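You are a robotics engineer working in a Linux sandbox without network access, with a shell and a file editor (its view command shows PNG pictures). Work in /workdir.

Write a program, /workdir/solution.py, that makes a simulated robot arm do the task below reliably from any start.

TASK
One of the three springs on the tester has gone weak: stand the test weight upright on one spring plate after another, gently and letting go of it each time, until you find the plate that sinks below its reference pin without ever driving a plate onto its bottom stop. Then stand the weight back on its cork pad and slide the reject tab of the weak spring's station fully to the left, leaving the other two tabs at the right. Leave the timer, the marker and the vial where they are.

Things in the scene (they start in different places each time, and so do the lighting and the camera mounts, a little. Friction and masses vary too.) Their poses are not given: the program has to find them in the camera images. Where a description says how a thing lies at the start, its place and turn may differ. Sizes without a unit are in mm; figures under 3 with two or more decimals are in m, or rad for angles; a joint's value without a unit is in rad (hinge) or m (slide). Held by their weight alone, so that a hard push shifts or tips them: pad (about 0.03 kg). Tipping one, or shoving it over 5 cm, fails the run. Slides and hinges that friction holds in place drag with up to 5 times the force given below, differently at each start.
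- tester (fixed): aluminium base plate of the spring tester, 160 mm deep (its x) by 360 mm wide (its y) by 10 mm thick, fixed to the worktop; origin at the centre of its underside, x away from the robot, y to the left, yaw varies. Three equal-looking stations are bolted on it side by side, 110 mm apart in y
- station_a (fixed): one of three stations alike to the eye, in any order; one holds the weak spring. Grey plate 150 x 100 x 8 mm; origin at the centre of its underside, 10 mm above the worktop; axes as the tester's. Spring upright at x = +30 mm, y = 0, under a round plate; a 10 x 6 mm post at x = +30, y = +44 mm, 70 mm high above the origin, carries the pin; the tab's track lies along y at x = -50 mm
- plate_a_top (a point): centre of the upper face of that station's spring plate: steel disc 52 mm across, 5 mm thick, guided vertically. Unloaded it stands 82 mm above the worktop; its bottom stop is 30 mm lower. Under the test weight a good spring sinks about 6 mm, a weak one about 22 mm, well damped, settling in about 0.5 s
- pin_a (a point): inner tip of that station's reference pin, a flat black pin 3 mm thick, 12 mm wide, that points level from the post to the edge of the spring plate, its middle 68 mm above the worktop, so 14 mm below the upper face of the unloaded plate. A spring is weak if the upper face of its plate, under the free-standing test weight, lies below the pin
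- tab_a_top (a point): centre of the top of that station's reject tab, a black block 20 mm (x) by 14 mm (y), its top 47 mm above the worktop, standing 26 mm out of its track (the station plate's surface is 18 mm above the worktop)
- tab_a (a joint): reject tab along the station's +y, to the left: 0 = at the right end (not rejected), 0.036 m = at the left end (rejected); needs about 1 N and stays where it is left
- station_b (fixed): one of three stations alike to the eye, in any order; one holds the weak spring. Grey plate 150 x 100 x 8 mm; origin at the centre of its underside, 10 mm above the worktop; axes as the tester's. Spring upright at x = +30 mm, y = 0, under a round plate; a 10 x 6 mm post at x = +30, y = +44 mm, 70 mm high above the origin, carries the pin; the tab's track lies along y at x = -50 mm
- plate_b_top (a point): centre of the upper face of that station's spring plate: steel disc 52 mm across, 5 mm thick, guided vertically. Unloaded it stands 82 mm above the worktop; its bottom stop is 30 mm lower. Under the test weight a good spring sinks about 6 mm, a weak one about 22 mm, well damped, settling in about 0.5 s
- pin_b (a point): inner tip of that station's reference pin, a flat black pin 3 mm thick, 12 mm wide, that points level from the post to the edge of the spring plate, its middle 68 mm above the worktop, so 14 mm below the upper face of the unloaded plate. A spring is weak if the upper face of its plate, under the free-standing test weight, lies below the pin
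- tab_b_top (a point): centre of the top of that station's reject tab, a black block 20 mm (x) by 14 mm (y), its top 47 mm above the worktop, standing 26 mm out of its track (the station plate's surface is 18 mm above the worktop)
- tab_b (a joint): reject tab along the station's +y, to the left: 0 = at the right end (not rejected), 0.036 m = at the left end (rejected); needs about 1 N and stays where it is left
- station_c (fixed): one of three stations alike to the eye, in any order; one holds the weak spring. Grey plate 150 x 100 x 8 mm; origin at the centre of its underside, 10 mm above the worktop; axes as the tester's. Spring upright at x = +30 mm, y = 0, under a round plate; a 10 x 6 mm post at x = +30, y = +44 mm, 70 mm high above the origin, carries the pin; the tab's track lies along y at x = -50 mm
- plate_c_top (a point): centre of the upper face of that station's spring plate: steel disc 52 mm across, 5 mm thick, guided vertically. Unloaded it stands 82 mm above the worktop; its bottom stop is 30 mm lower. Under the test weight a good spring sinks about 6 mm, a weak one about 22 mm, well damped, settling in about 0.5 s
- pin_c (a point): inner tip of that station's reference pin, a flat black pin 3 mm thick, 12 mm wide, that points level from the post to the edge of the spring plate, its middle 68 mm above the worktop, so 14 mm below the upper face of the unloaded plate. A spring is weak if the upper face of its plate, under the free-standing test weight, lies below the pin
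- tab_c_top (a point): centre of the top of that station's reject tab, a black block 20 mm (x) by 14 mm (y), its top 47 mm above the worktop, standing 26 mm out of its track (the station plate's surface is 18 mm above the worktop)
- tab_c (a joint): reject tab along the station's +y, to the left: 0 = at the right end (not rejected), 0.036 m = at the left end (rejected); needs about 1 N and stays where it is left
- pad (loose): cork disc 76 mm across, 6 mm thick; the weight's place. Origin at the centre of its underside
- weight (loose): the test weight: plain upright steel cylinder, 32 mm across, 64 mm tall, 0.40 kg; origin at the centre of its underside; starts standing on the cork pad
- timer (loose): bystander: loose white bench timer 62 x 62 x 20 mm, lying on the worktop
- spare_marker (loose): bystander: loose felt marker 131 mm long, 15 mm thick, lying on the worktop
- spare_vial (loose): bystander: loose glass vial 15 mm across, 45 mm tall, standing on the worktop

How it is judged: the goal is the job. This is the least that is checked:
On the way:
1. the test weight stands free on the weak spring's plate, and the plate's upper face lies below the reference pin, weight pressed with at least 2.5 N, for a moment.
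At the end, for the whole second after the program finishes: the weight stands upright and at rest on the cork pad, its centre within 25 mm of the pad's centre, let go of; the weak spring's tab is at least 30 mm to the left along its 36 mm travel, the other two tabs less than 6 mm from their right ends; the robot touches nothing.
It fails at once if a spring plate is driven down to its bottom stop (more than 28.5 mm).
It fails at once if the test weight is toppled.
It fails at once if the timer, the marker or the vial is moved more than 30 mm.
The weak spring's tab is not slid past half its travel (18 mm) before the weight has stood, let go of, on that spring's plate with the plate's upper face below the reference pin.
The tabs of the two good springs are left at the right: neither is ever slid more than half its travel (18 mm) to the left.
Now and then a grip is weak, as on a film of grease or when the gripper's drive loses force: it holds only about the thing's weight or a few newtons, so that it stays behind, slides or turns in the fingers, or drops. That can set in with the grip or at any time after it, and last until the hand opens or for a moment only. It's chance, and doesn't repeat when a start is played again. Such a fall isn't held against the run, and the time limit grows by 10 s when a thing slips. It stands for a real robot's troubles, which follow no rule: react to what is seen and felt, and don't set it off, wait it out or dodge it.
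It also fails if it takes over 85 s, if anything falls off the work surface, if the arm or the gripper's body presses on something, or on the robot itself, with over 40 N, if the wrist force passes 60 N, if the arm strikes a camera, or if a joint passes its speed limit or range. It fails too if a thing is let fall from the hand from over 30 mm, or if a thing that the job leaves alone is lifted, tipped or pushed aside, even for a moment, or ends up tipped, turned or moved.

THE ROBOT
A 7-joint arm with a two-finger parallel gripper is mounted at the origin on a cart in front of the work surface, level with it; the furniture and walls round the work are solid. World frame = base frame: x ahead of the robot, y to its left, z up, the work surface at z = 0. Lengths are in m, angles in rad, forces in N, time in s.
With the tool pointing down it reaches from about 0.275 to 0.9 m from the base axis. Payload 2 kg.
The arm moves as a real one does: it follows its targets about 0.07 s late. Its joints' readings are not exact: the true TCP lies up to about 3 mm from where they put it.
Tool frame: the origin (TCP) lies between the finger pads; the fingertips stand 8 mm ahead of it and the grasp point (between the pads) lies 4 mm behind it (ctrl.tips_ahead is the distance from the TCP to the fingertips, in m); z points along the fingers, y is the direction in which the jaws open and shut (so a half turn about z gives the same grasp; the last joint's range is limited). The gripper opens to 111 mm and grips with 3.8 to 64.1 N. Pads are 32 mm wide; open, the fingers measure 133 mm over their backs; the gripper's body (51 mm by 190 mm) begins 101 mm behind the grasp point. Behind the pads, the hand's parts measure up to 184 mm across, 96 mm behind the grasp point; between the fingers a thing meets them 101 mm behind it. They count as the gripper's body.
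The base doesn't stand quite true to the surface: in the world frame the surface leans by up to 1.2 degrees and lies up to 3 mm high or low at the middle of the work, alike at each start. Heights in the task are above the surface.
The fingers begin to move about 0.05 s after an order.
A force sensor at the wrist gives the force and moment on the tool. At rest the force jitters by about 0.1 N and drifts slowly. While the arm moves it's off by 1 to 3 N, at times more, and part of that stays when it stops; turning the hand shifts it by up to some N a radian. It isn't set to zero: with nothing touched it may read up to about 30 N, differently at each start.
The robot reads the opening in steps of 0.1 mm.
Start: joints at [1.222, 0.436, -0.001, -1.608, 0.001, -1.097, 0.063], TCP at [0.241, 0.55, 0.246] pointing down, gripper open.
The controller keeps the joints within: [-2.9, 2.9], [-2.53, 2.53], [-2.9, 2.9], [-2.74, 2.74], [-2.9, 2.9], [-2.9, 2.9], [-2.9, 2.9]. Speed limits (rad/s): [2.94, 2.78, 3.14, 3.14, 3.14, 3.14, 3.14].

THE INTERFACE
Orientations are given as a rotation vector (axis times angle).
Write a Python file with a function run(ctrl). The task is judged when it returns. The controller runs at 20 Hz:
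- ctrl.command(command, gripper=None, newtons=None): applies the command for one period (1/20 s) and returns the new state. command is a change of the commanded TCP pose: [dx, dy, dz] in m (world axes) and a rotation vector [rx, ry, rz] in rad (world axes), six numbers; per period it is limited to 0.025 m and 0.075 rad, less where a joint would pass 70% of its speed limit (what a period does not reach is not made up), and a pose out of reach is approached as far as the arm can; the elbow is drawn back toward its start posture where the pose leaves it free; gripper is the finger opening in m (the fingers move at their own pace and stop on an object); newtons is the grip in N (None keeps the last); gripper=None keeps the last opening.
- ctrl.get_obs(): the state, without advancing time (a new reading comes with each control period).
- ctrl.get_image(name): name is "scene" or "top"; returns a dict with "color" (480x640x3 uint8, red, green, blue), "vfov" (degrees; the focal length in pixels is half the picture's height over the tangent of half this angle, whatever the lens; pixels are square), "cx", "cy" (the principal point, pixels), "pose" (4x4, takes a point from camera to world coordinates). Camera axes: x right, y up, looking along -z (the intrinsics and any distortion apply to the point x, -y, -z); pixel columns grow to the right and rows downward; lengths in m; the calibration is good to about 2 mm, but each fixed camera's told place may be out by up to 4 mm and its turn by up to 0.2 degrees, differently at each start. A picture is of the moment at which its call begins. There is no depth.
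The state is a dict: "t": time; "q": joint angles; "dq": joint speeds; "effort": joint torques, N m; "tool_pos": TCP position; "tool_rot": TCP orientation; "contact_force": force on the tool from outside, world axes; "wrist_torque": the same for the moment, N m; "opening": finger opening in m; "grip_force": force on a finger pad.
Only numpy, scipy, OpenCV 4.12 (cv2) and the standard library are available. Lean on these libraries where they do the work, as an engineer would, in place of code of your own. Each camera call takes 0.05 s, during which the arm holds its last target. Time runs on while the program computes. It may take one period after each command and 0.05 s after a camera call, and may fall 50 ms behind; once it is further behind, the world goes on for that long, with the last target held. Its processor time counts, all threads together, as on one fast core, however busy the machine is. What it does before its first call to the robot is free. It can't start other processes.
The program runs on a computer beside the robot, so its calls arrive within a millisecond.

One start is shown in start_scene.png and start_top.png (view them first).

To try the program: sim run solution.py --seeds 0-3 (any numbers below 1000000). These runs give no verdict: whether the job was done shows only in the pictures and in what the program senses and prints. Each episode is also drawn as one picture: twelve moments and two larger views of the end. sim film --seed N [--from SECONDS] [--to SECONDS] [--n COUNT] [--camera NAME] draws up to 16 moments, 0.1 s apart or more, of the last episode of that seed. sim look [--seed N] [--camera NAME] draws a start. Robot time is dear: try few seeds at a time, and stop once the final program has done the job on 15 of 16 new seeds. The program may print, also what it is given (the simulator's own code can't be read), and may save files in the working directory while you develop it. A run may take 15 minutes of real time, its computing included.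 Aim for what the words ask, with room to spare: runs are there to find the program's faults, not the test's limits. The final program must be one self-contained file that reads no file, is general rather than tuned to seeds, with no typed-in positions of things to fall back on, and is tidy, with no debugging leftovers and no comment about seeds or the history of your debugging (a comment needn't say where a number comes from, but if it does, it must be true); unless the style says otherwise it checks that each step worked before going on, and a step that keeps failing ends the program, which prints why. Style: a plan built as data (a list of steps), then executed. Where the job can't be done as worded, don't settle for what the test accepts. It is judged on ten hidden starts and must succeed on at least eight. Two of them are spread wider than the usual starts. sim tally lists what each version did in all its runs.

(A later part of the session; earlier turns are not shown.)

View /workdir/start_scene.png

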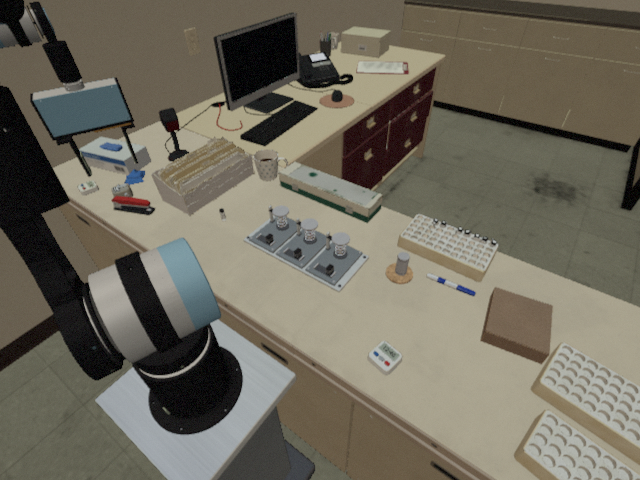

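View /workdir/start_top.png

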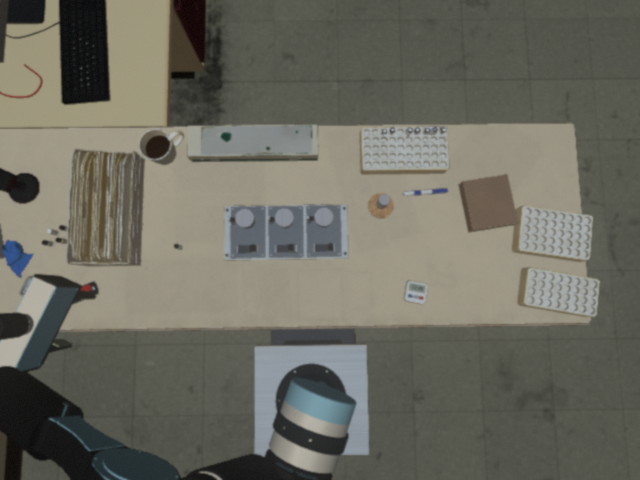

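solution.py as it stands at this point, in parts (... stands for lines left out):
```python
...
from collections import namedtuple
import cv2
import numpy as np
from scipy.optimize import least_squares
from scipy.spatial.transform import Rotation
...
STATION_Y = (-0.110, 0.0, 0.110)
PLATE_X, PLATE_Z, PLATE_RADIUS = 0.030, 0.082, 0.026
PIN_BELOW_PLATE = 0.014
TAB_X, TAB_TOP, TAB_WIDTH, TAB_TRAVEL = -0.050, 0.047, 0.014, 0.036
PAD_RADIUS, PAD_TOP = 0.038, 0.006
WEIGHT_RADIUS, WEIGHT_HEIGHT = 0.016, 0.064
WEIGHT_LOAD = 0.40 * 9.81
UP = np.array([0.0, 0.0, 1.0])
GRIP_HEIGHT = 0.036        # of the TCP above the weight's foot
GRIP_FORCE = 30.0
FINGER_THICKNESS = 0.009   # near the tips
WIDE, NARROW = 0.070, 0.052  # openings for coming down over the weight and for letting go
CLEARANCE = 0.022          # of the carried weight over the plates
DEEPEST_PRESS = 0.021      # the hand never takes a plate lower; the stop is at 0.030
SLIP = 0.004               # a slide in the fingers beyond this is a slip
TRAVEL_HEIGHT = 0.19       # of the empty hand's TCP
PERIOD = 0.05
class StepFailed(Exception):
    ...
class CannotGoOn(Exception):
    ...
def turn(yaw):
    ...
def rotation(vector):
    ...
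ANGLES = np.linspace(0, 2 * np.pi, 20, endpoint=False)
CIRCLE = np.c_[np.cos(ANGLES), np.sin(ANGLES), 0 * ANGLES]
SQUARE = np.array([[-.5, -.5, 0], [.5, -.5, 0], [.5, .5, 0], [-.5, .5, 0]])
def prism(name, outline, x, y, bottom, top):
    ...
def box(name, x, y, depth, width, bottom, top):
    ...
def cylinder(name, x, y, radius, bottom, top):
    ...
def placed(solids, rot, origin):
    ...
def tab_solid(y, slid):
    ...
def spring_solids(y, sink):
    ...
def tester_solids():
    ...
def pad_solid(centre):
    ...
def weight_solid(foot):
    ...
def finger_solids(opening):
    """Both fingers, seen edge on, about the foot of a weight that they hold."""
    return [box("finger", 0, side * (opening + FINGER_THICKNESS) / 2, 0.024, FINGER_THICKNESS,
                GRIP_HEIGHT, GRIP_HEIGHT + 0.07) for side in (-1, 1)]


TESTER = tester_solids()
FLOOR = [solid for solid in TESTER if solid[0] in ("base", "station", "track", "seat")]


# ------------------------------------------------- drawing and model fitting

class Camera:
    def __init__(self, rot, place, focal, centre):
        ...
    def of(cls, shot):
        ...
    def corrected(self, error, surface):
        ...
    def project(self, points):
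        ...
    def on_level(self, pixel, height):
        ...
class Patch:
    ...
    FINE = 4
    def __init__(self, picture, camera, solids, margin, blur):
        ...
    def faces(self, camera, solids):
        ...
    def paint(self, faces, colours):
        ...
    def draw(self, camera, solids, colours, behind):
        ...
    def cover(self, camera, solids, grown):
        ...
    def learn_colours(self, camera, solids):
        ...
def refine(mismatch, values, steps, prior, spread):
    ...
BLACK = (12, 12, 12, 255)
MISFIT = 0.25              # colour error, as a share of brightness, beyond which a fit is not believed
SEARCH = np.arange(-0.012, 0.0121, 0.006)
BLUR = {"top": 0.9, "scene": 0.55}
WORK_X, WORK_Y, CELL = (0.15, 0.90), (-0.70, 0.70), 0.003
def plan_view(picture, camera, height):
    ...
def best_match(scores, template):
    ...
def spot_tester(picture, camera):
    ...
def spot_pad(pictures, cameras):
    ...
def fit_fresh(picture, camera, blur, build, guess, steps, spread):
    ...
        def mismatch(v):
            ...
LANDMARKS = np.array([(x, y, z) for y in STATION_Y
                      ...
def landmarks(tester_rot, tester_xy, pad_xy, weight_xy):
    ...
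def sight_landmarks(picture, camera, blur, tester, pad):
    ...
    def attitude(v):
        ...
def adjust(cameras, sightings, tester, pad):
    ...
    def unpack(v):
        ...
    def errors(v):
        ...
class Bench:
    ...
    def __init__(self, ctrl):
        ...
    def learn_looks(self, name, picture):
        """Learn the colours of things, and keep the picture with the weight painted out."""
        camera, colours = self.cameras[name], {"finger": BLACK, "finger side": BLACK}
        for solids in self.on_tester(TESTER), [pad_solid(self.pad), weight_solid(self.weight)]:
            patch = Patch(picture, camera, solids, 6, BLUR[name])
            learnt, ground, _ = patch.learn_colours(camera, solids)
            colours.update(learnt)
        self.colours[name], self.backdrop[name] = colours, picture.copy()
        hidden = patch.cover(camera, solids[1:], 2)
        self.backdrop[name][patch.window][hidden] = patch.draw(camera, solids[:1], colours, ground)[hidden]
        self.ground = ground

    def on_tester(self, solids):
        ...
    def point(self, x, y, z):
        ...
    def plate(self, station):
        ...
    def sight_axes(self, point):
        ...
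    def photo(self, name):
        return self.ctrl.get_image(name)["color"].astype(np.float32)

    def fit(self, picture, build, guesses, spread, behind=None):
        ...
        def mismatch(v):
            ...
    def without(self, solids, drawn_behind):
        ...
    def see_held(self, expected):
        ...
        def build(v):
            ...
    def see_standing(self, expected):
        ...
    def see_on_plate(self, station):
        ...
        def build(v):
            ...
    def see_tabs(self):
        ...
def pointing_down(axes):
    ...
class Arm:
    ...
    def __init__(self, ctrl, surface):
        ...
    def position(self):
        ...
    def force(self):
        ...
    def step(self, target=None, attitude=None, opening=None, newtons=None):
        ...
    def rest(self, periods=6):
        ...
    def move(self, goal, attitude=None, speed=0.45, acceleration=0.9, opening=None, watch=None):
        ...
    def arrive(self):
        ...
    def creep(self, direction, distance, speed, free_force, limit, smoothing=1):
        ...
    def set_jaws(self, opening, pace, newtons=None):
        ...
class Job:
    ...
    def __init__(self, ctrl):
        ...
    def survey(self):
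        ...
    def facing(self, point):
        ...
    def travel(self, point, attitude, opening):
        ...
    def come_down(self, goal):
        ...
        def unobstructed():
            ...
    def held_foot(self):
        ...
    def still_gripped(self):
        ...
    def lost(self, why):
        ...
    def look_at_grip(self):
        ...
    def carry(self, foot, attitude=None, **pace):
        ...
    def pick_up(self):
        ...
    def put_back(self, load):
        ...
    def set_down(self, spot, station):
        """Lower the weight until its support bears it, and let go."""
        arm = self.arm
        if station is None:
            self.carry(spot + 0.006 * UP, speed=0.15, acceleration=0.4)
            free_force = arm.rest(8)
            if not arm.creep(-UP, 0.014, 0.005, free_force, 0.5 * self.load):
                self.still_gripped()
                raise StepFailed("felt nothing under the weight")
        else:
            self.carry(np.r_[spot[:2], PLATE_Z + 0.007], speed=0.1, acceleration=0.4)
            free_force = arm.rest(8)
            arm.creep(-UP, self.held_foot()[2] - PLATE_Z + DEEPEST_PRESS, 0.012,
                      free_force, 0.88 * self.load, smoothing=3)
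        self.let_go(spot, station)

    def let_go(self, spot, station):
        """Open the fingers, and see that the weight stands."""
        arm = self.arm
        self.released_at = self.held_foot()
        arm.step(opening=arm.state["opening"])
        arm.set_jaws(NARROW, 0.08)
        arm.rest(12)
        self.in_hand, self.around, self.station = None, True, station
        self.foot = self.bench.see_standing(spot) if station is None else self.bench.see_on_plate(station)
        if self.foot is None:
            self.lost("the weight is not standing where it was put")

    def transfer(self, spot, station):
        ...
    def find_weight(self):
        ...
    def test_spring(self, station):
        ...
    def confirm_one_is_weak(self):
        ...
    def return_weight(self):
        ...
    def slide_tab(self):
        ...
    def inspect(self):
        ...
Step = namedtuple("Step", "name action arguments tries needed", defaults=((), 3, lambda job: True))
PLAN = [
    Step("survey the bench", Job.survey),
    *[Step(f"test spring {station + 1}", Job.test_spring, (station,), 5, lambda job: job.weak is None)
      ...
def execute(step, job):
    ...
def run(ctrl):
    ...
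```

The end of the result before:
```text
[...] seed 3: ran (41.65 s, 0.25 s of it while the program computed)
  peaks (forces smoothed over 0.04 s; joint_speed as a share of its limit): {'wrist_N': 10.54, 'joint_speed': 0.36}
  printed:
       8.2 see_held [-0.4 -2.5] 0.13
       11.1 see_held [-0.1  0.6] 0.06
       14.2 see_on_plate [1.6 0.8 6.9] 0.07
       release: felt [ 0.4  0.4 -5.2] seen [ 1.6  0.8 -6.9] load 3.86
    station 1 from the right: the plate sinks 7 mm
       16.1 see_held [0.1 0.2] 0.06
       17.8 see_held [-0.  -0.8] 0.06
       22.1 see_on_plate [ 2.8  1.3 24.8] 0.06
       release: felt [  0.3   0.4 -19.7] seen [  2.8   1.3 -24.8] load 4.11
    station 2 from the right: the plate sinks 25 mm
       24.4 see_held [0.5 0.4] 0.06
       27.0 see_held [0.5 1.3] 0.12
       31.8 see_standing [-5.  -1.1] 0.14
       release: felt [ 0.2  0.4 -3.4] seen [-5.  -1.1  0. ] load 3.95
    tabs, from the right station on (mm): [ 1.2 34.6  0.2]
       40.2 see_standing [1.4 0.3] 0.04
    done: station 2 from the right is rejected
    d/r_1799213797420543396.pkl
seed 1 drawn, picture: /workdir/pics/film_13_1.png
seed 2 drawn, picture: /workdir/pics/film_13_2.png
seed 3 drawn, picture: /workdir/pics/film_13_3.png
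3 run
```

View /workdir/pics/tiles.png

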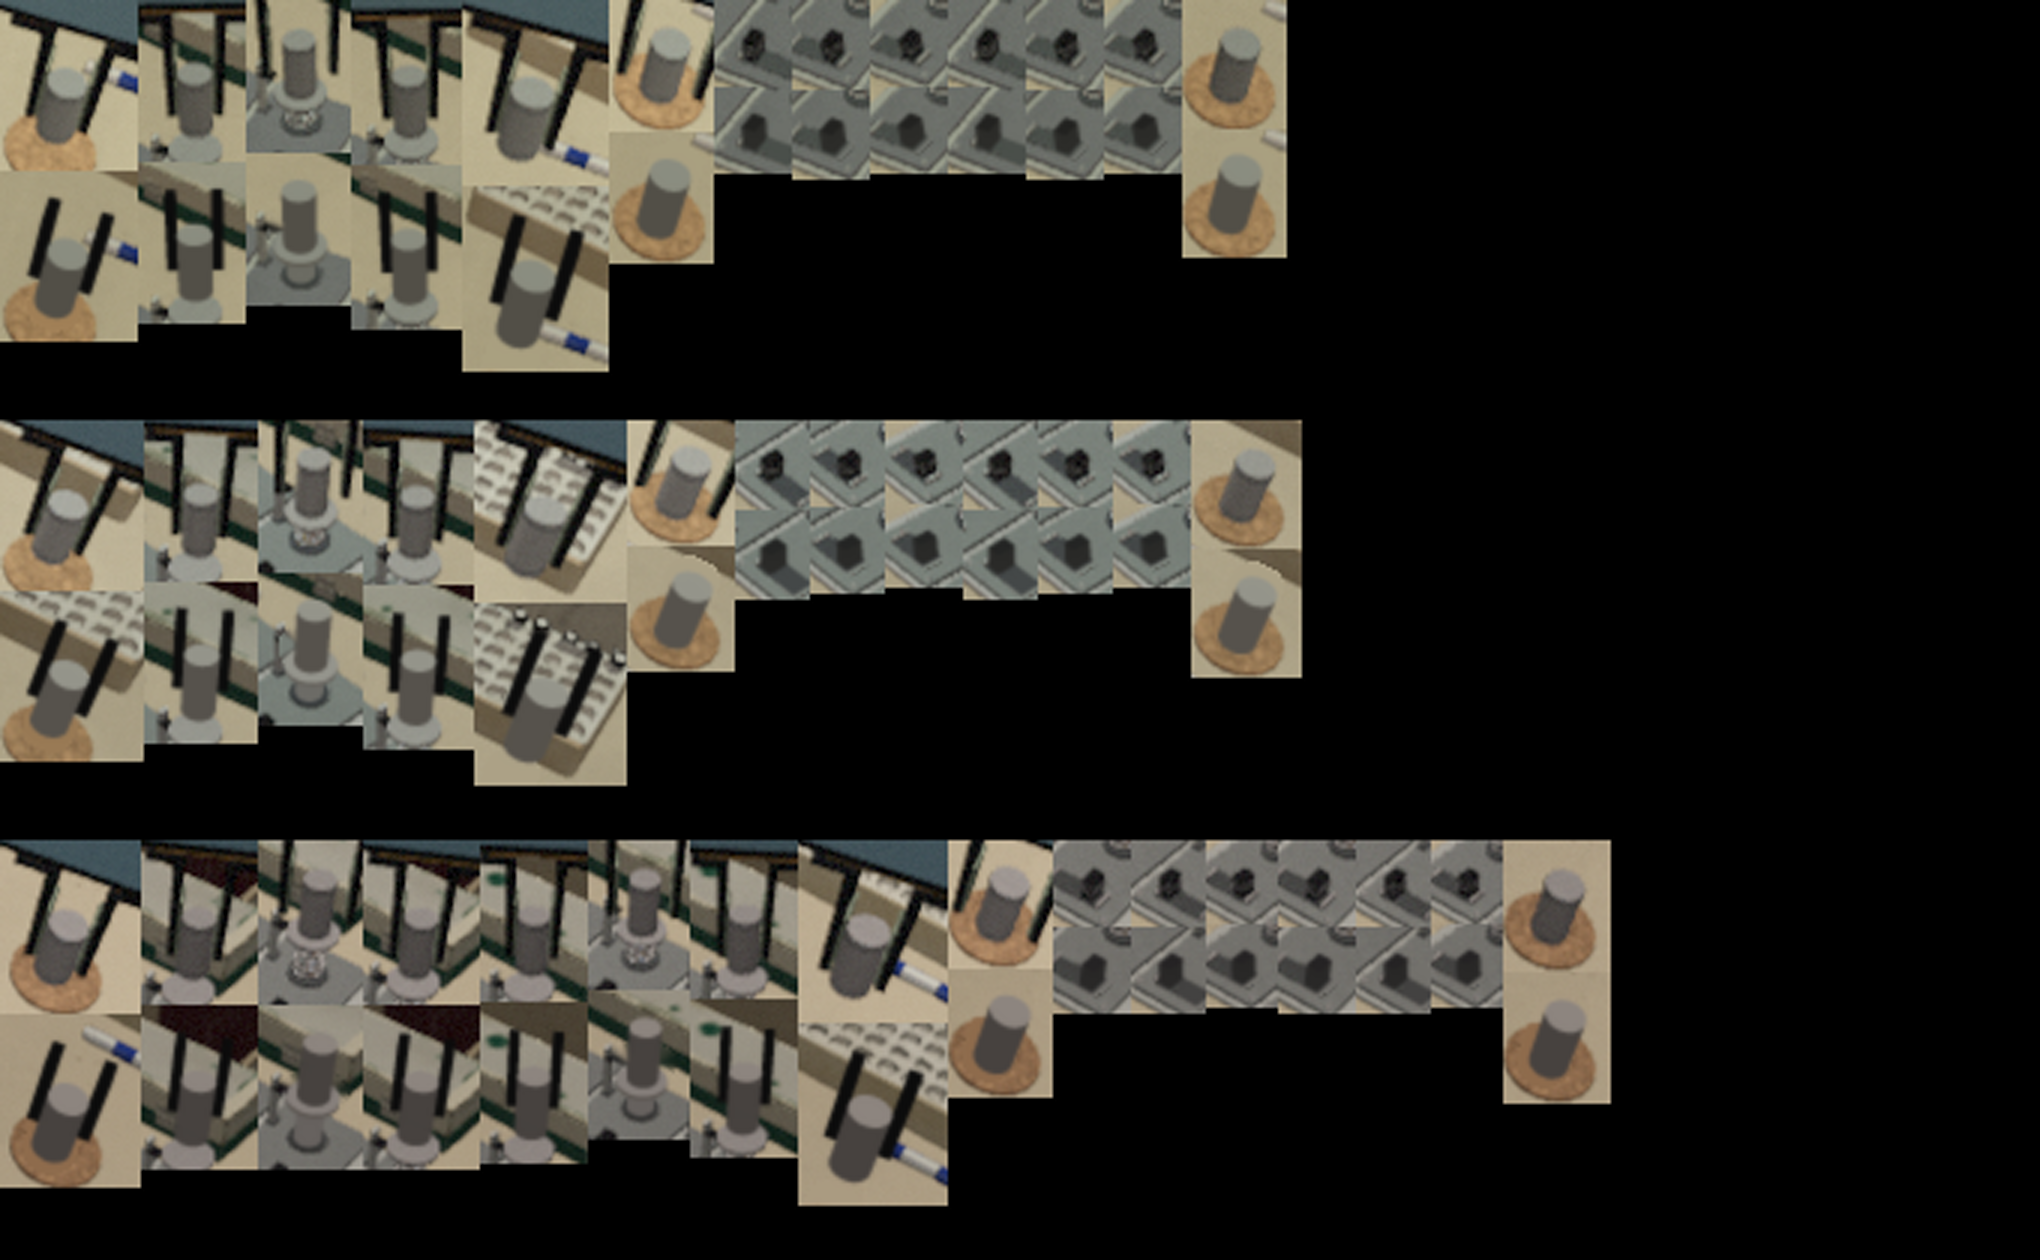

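```bash
cd /workdir; python3 - <<'E'
s=open('solution.py').read()
s=s.replace('''        return self.ctrl.get_image(name)["color"].astype(np.float32)
''','''        """A new picture, brought to the exposure of the backdrop."""
        picture = self.ctrl.get_image(name)["color"].astype(np.float32)
        now, before = picture[::6, ::6], self.backdrop[name][::6, ::6]
        lit = (now.min(2) > 70) & (before.min(2) > 70)
        return picture * np.median(before[lit] / now[lit], axis=0)
''')
s=s.replace("        self.ground = ground\n","")
open('solution.py','w').write(s)
E
cat > t2.py <<'E'
import pickle,glob
from solution import *
import solution
np.set_printoptions(precision=1,suppress=True,linewidth=200)
class Fake:
    def get_image(s,n): return s.cur[n]
rows=[]
_fit=Bench.fit
def fit(self,picture,build,guesses,spread,behind=None):
    v,m=_fit(self,picture,build,guesses,spread,behind); print('  ',v*1e3,round(float(m),2))
    cam=self.cameras['scene']; p=Patch(picture,cam,build(v),8,BLUR['scene'])
    b=(self.backdrop['scene'] if behind is None else behind)[p.window]
    d=p.draw(cam,build(v),self.colours['scene'],b)
    t=np.zeros((56,120,3),np.uint8);a=np.hstack([p.seen,d,128+2*(p.seen-d)]).clip(0,255)[:56,:120];t[:a.shape[0],:a.shape[1]]=a; rows.append(t)
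    return v,m
Bench.fit=fit
for f in sorted(glob.glob('d/m_*')):
    log,shots,T,P,W,surf=pickle.load(open(f,'rb'))
    c=Fake(); c.cur=shots[0][2]; b=Bench(c); k=0
    for lab,o,sh in shots:
        if lab=='free':
            c.cur=sh; 
            L=[x for g,p,x in log if g=='lower' and o['t']-5<x['t']<o['t']]
            z=np.array([x['tool_pos'][2] for x in L]);F=np.array([x['contact_force'][2] for x in L])
            r=least_squares(lambda v:v[0]+v[1]*np.maximum(0,v[2]-z)-F,[F[0],300,z[-1]+.005],x_scale=[1,100,.005]).x
            print('force: k',round(r[1]),'depth at release',round((r[2]-o['tool_pos'][2])*1e3,1),'3.92/k',round(3920/r[1],1))
            b.see_on_plate(k);k+=1
    c.cur=shots[-1][2]; print(b.see_tabs())
cv2.imwrite('pics/t2.png',cv2.resize(np.hstack([np.vstack(rows[:3]),np.vstack(rows[6:9])])[...,::-1],None,fx=7,fy=7,interpolation=cv2.INTER_CUBIC))
E
python3 t2.py
```

View /workdir/pics/t2.png

```text
force: k 154 depth at release 25.2 3.92/k 25.5
   [ 0.6  1.6 22.7] 0.04
force: k 628 depth at release 6.7 3.92/k 6.2
   [1.3 1.6 6.2] 0.04
force: k 626 depth at release 6.8 3.92/k 6.3
   [2.2 2.2 6.4] 0.04
   [-0.5] 0.19
   [34.4] 0.21
   [0.5] 0.24
[-0.  0.  0.]
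force: k 659 depth at release 6.2 3.92/k 5.9
   [ 1.6 -0.6  5.8] 0.04
force: k 606 depth at release 6.9 3.92/k 6.5
   [ 2.6 -1.1  5.5] 0.04
force: k 167 depth at release 22.6 3.92/k 23.5
   [ 2.4 -1.7 21.6] 0.05
   [0.2] 0.08
   [35.3] 0.1
   [2.6] 0.13
[0. 0. 0.]
```

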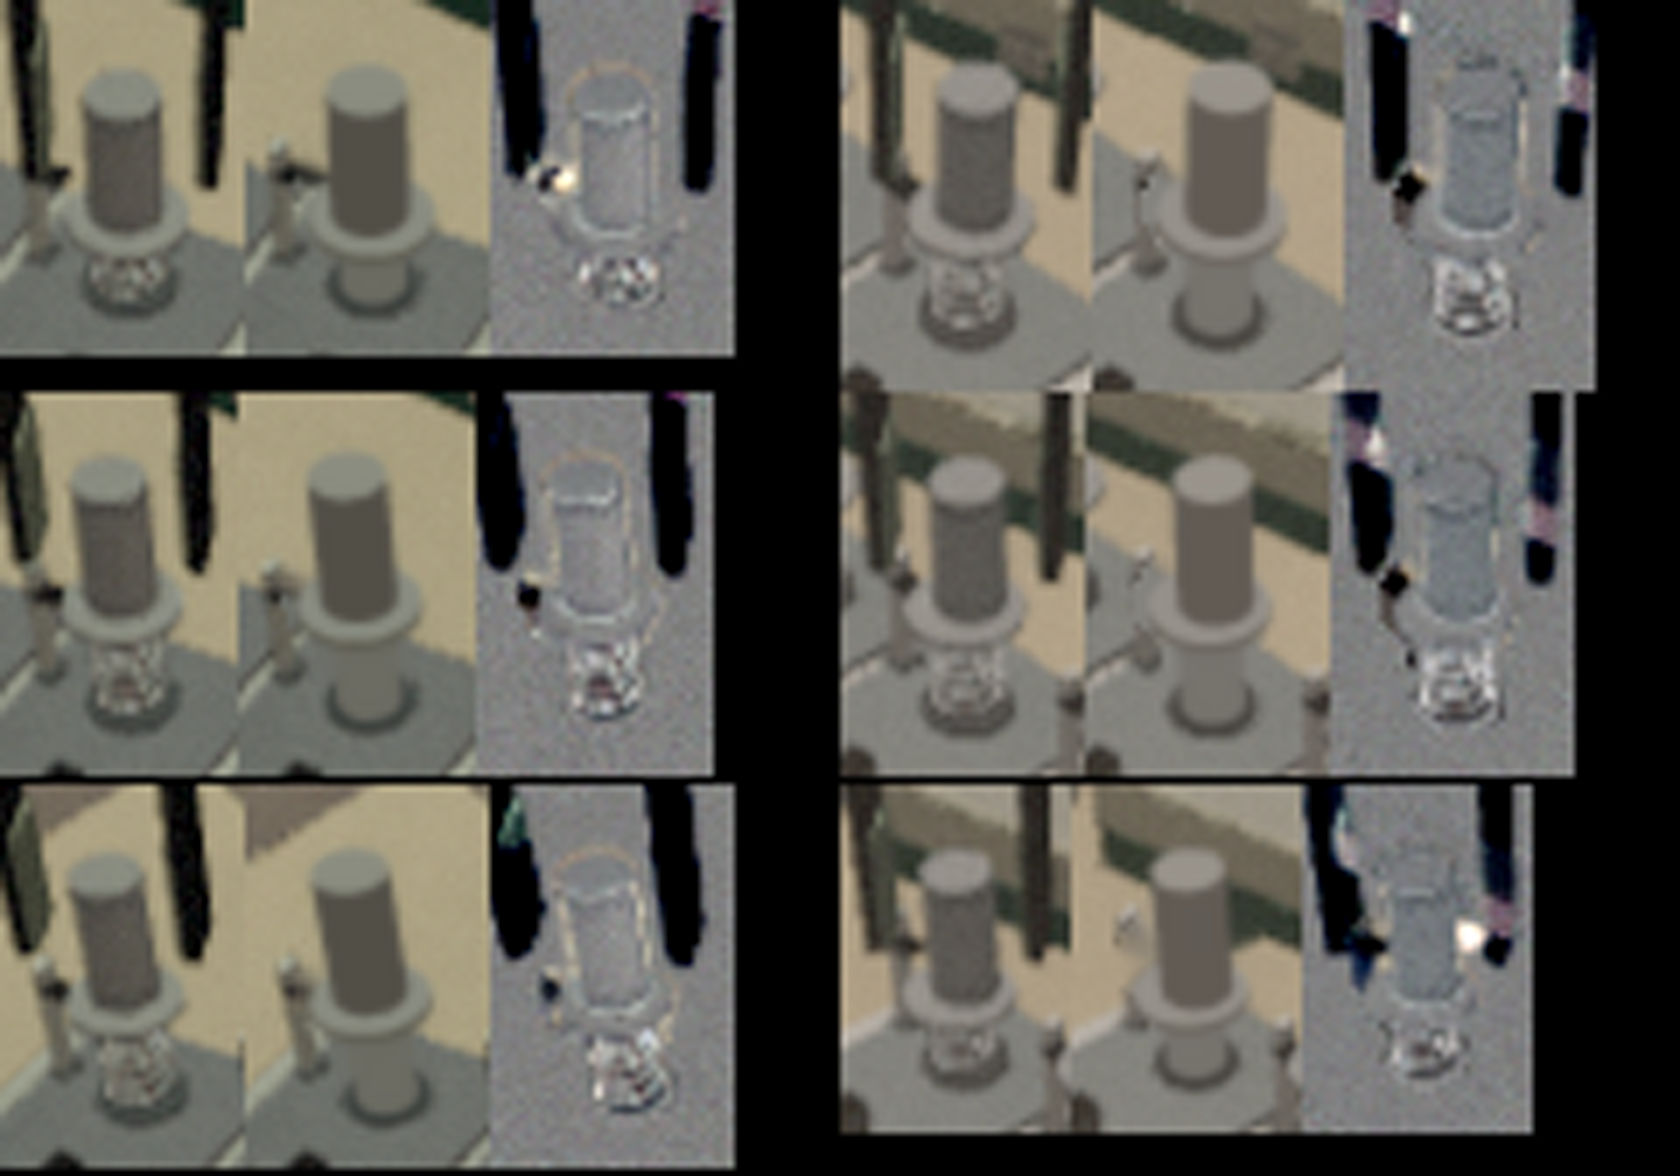

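```bash
cd /workdir; python3 - <<'E'
s=open('solution.py').read()
s=s.replace('''("base", "station", "track", "seat")]''','''("base", "station", "track", "seat", "post", "pin")]''')
s=s.replace("free_force, 0.88 * self.load, smoothing=3","free_force, 0.97 * self.load, smoothing=3")
s=s.replace("        self.released_at = self.held_foot()\n","")
open('solution.py','w').write(s)
E
cat solution.py devtail.py > dev.py; sim run dev.py --seeds 4-11 | grep -v drawn
```

```text
seed 4: ran (35.55 s, 0.25 s of it while the program computed)
  peaks (forces smoothed over 0.04 s; joint_speed as a share of its limit): {'wrist_N': 10.29, 'joint_speed': 0.33}
  printed:
       8.1 see_held [  0.6 -13. ] 0.03
       9.1 see_standing [-0.7  1.2] 0.03
       release: felt [ 0.5  1.1 -1.5] seen [-0.7  1.2  0. ] load 3.92
    test spring 1, try 1: the weight slid 13 mm in the fingers as it was lifted
       11.1 see_held [0.  0.1] 0.03
       13.6 see_held [ 0.3 -0.6] 0.03
       17.9 see_on_plate [ 1.1  1.1 22.4] 0.03
       release: felt [  0.4   0.4 -20.3] seen [  1.1   1.1 -22.4] load 4.26
    station 1 from the right: the plate sinks 22 mm
       20.0 see_held [-0.2 -0.7] 0.03
       21.9 see_held [-0.4  0.9] 0.03
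       26.2 see_standing [-0.7  0.2] 0.03
       release: felt [ 0.2  0.4 -0.6] seen [-0.7  0.2  0. ] load 4.11
    tabs, from the right station on (mm): [34.7  0.6  1.3]
       34.1 see_standing [-0.2 -0. ] 0.03
    done: station 1 from the right is rejected
    d/r_1799213889151766879.pkl
seed 5: ran (46.99 s, 0.24 s of it while the program computed)
  peaks (forces smoothed over 0.04 s; joint_speed as a share of its limit): {'wrist_N': 11.22, 'joint_speed': 0.46}
  printed:
       7.8 see_held [ 0.1 -0.4] 0.04
       10.3 see_held [-0.3 -0.8] 0.06
       13.6 see_on_plate [-0.1 -0.1  5.9] 0.05
       release: felt [ 0.3  0.4 -7. ] seen [-0.1 -0.1 -5.9] load 3.91
    station 1 from the right: the plate sinks 6 mm
       15.4 see_held [ 0.2 -0.2] 0.06
       17.1 see_held [-0.2  0.2] 0.05
       20.3 see_on_plate [0.9 0.4 5.8] 0.05
       release: felt [ 0.4  0.4 -6.4] seen [ 0.9  0.4 -5.8] load 4.17
    station 2 from the right: the plate sinks 6 mm
       22.1 see_held [-0.   0.3] 0.05
       23.8 see_held [ 0.5 -0.3] 0.06
       28.2 see_on_plate [ 1.7  0.9 22.9] 0.05
       release: felt [  0.4   0.4 -20.3] seen [  1.7   0.9 -22.9] load 4.19
    station 3 from the right: the plate sinks 23 mm
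       30.2 see_held [0.1 0.2] 0.05
       32.7 see_held [0.6 0.5] 0.05
       37.2 see_standing [-1.1  0.6] 0.05
       release: felt [ 0.2  0.4 -1.6] seen [-1.1  0.6  0. ] load 3.96
    tabs, from the right station on (mm): [ 1.6  0.4 34.7]
       45.5 see_standing [ 0. -0.] 0.04
    done: station 3 from the right is rejected
    d/r_1799213897778873915.pkl
seed 6: ran (32.08 s, 0.33 s of it while the program computed)
  peaks (forces smoothed over 0.04 s; joint_speed as a share of its limit): {'wrist_N': 14.25, 'joint_speed': 0.36}
  printed:
       7.9 see_held [ 0.6 -0.2] 0.02
       10.6 see_held [-0.3  1.1] 0.03
       15.0 see_on_plate [ 0.2  0.6 22.1] 0.03
       release: felt [  0.3   0.4 -20.3] seen [  0.2   0.6 -22.1] load 3.94
    station 1 from the right: the plate sinks 22 mm
       17.0 see_held [-0.3  0.3] 0.03
       19.0 see_held [0.3 0.2] 0.02
       23.0 see_standing [0.  0.6] 0.02
       release: felt [0.2 0.4 0.8] seen [0.  0.6 0. ] load 4.16
    tabs, from the right station on (mm): [34.4  0.2  1.2]
       30.6 see_standing [-0.1 -0. ] 0.02
    done: station 1 from the right is rejected
    d/r_1799213879055206061.pkl
seed 7: ran (39.77 s, 0.22 s of it while the program computed)
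  peaks (forces smoothed over 0.04 s; joint_speed as a share of its limit): {'wrist_N': 10.59, 'joint_speed': 0.41}
  printed:
       7.8 see_held [ 0.1 -0.8] 0.03
       10.4 see_held [-0.4  1.2] 0.04
       13.7 see_on_plate [1.1 1.1 6.4] 0.04
       release: felt [ 0.5  0.4 -6.4] seen [ 1.1  1.1 -6.4] load 4.07
    station 1 from the right: the plate sinks 6 mm
       15.4 see_held [-0.1  0.1] 0.04
       17.1 see_held [-0.   0.5] 0.03
       21.5 see_on_plate [ 0.6  0.9 22.9] 0.03
       release: felt [  0.4   0.4 -20.3] seen [  0.6   0.9 -22.9] load 3.95
    station 2 from the right: the plate sinks 23 mm
       23.5 see_held [0.  0.3] 0.04
       25.9 see_held [ 0.1 -0.8] 0.04
       30.2 see_standing [-1.3  0.2] 0.03
       release: felt [ 0.2  0.4 -1.1] seen [-1.3  0.2  0. ] load 4.18
    tabs, from the right station on (mm): [ 1.9 34.2  1. ]
       38.3 see_standing [-0.  0.] 0.03
    done: station 2 from the right is rejected
    d/r_1799213889589772083.pkl
seed 8: ran (34.11 s, 0.26 s of it while the program computed)
  peaks (forces smoothed over 0.04 s; joint_speed as a share of its limit): {'wrist_N': 13.14, 'joint_speed': 0.36}
  printed:
       8.2 see_held [-1.4 -0.1] 0.02
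       11.1 see_held [-1.  -1.5] 0.03
       15.5 see_on_plate [ 0.7  0.6 22. ] 0.03
       release: felt [  0.4   0.4 -20.3] seen [  0.7   0.6 -22. ] load 4.04
    station 1 from the right: the plate sinks 22 mm
       17.7 see_held [ 0.2 -2.8] 0.03
       20.1 see_held [0.  0.9] 0.02
       24.4 see_standing [-0.1  0.1] 0.02
       release: felt [ 0.3  0.4 -1.1] seen [-0.1  0.1  0. ] load 3.91
    tabs, from the right station on (mm): [35.   1.6  0.3]
       32.7 see_standing [-0.1 -0. ] 0.02
    done: station 1 from the right is rejected
    d/r_1799213919153668030.pkl
seed 9: ran (39.9 s, 0.25 s of it while the program computed)
  peaks (forces smoothed over 0.04 s; joint_speed as a share of its limit): {'wrist_N': 11.89, 'joint_speed': 0.36}
  printed:
       7.8 see_held [0.2 2. ] 0.03
       10.5 see_held [-1.6 -0.5] 0.05
       13.6 see_on_plate [3.6 1.1 5.8] 0.05
       release: felt [ 0.5  0.4 -3.9] seen [ 3.6  1.1 -5.8] load 3.98
    station 1 from the right: the plate sinks 6 mm
       15.3 see_held [0.3 0.3] 0.05
       17.0 see_held [-0.3  0.6] 0.05
       21.4 see_on_plate [ 0.3  0.3 21.9] 0.05
       release: felt [  0.3   0.4 -20.3] seen [  0.3   0.3 -21.9] load 4.08
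    station 2 from the right: the plate sinks 22 mm
       23.4 see_held [-0.2  0. ] 0.05
       25.8 see_held [ 1.6 -1.6] 0.04
       30.3 see_standing [-1.7  1.5] 0.03
       release: felt [ 0.2  0.4 -1.9] seen [-1.7  1.5  0. ] load 3.95
    tabs, from the right station on (mm): [ 1.3 35.8  2.3]
       38.5 see_standing [-0.1 -0.1] 0.04
    done: station 2 from the right is rejected
    d/r_1799213935279610709.pkl
seed 10: ran (33.09 s, 0.29 s of it while the program computed)
  peaks (forces smoothed over 0.04 s; joint_speed as a share of its limit): {'wrist_N': 12.6, 'joint_speed': 0.38}
  printed:
       8.1 see_held [ 0.6 -0. ] 0.04
       10.9 see_held [-0.2  1. ] 0.04
       15.3 see_on_plate [ 0.9  0.6 21.8] 0.03
       release: felt [  0.4   0.4 -19.7] seen [  0.9   0.6 -21.8] load 3.91
    station 1 from the right: the plate sinks 22 mm
       17.3 see_held [-0.1 -1.4] 0.03
       19.5 see_held [ 0.6 -1. ] 0.04
       23.8 see_standing [-0.5  0.9] 0.03
       release: felt [ 0.2  0.4 -1. ] seen [-0.5  0.9  0. ] load 3.82
    tabs, from the right station on (mm): [35.   1.1  2.1]
       31.6 see_standing [-0.1 -0. ] 0.03
    done: station 1 from the right is rejected
    d/r_1799213929335012164.pkl
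seed 11: ran (50.18 s, 0.23 s of it while the program computed)
  peaks (forces smoothed over 0.04 s; joint_speed as a share of its limit): {'wrist_N': 9.92, 'joint_speed': 0.43}
  printed:
       8.4 see_held [-0.2 -0.5] 0.05
       11.5 see_held [ 2.  -1.9] 0.08
       14.8 see_on_plate [1.4 1.7 6.9] 0.07
       release: felt [ 0.4  0.4 -7. ] seen [ 1.4  1.7 -6.9] load 3.97
    station 1 from the right: the plate sinks 7 mm
       16.6 see_held [ 0.1 -0. ] 0.08
       18.3 see_held [-0.1 -0.4] 0.08
       21.7 see_on_plate [1.  0.9 6.9] 0.07
       release: felt [ 0.4  0.5 -8.2] seen [ 1.   0.9 -6.9] load 4.23
    station 2 from the right: the plate sinks 7 mm
       23.5 see_held [ 0.1 -0.7] 0.08
       25.1 see_held [-0.   0.1] 0.07
       29.5 see_on_plate [-0.4  0.1 22.6] 0.07
       release: felt [  0.4   0.4 -20.3] seen [ -0.4   0.1 -22.6] load 4.1
    station 3 from the right: the plate sinks 23 mm
       31.5 see_held [-0.2 -0.3] 0.08
       34.8 see_held [-1.2  1.7] 0.06
       39.3 see_standing [-1.4 -0.6] 0.05
       release: felt [ 0.2  0.4 -1.9] seen [-1.4 -0.6  0. ] load 4.19
    tabs, from the right station on (mm): [ 2.   0.2 34.1]
       48.7 see_standing [ 0.1 -0.1] 0.04
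    done: station 3 from the right is rejected
    d/r_1799213953049280390.pkl
8 run
```

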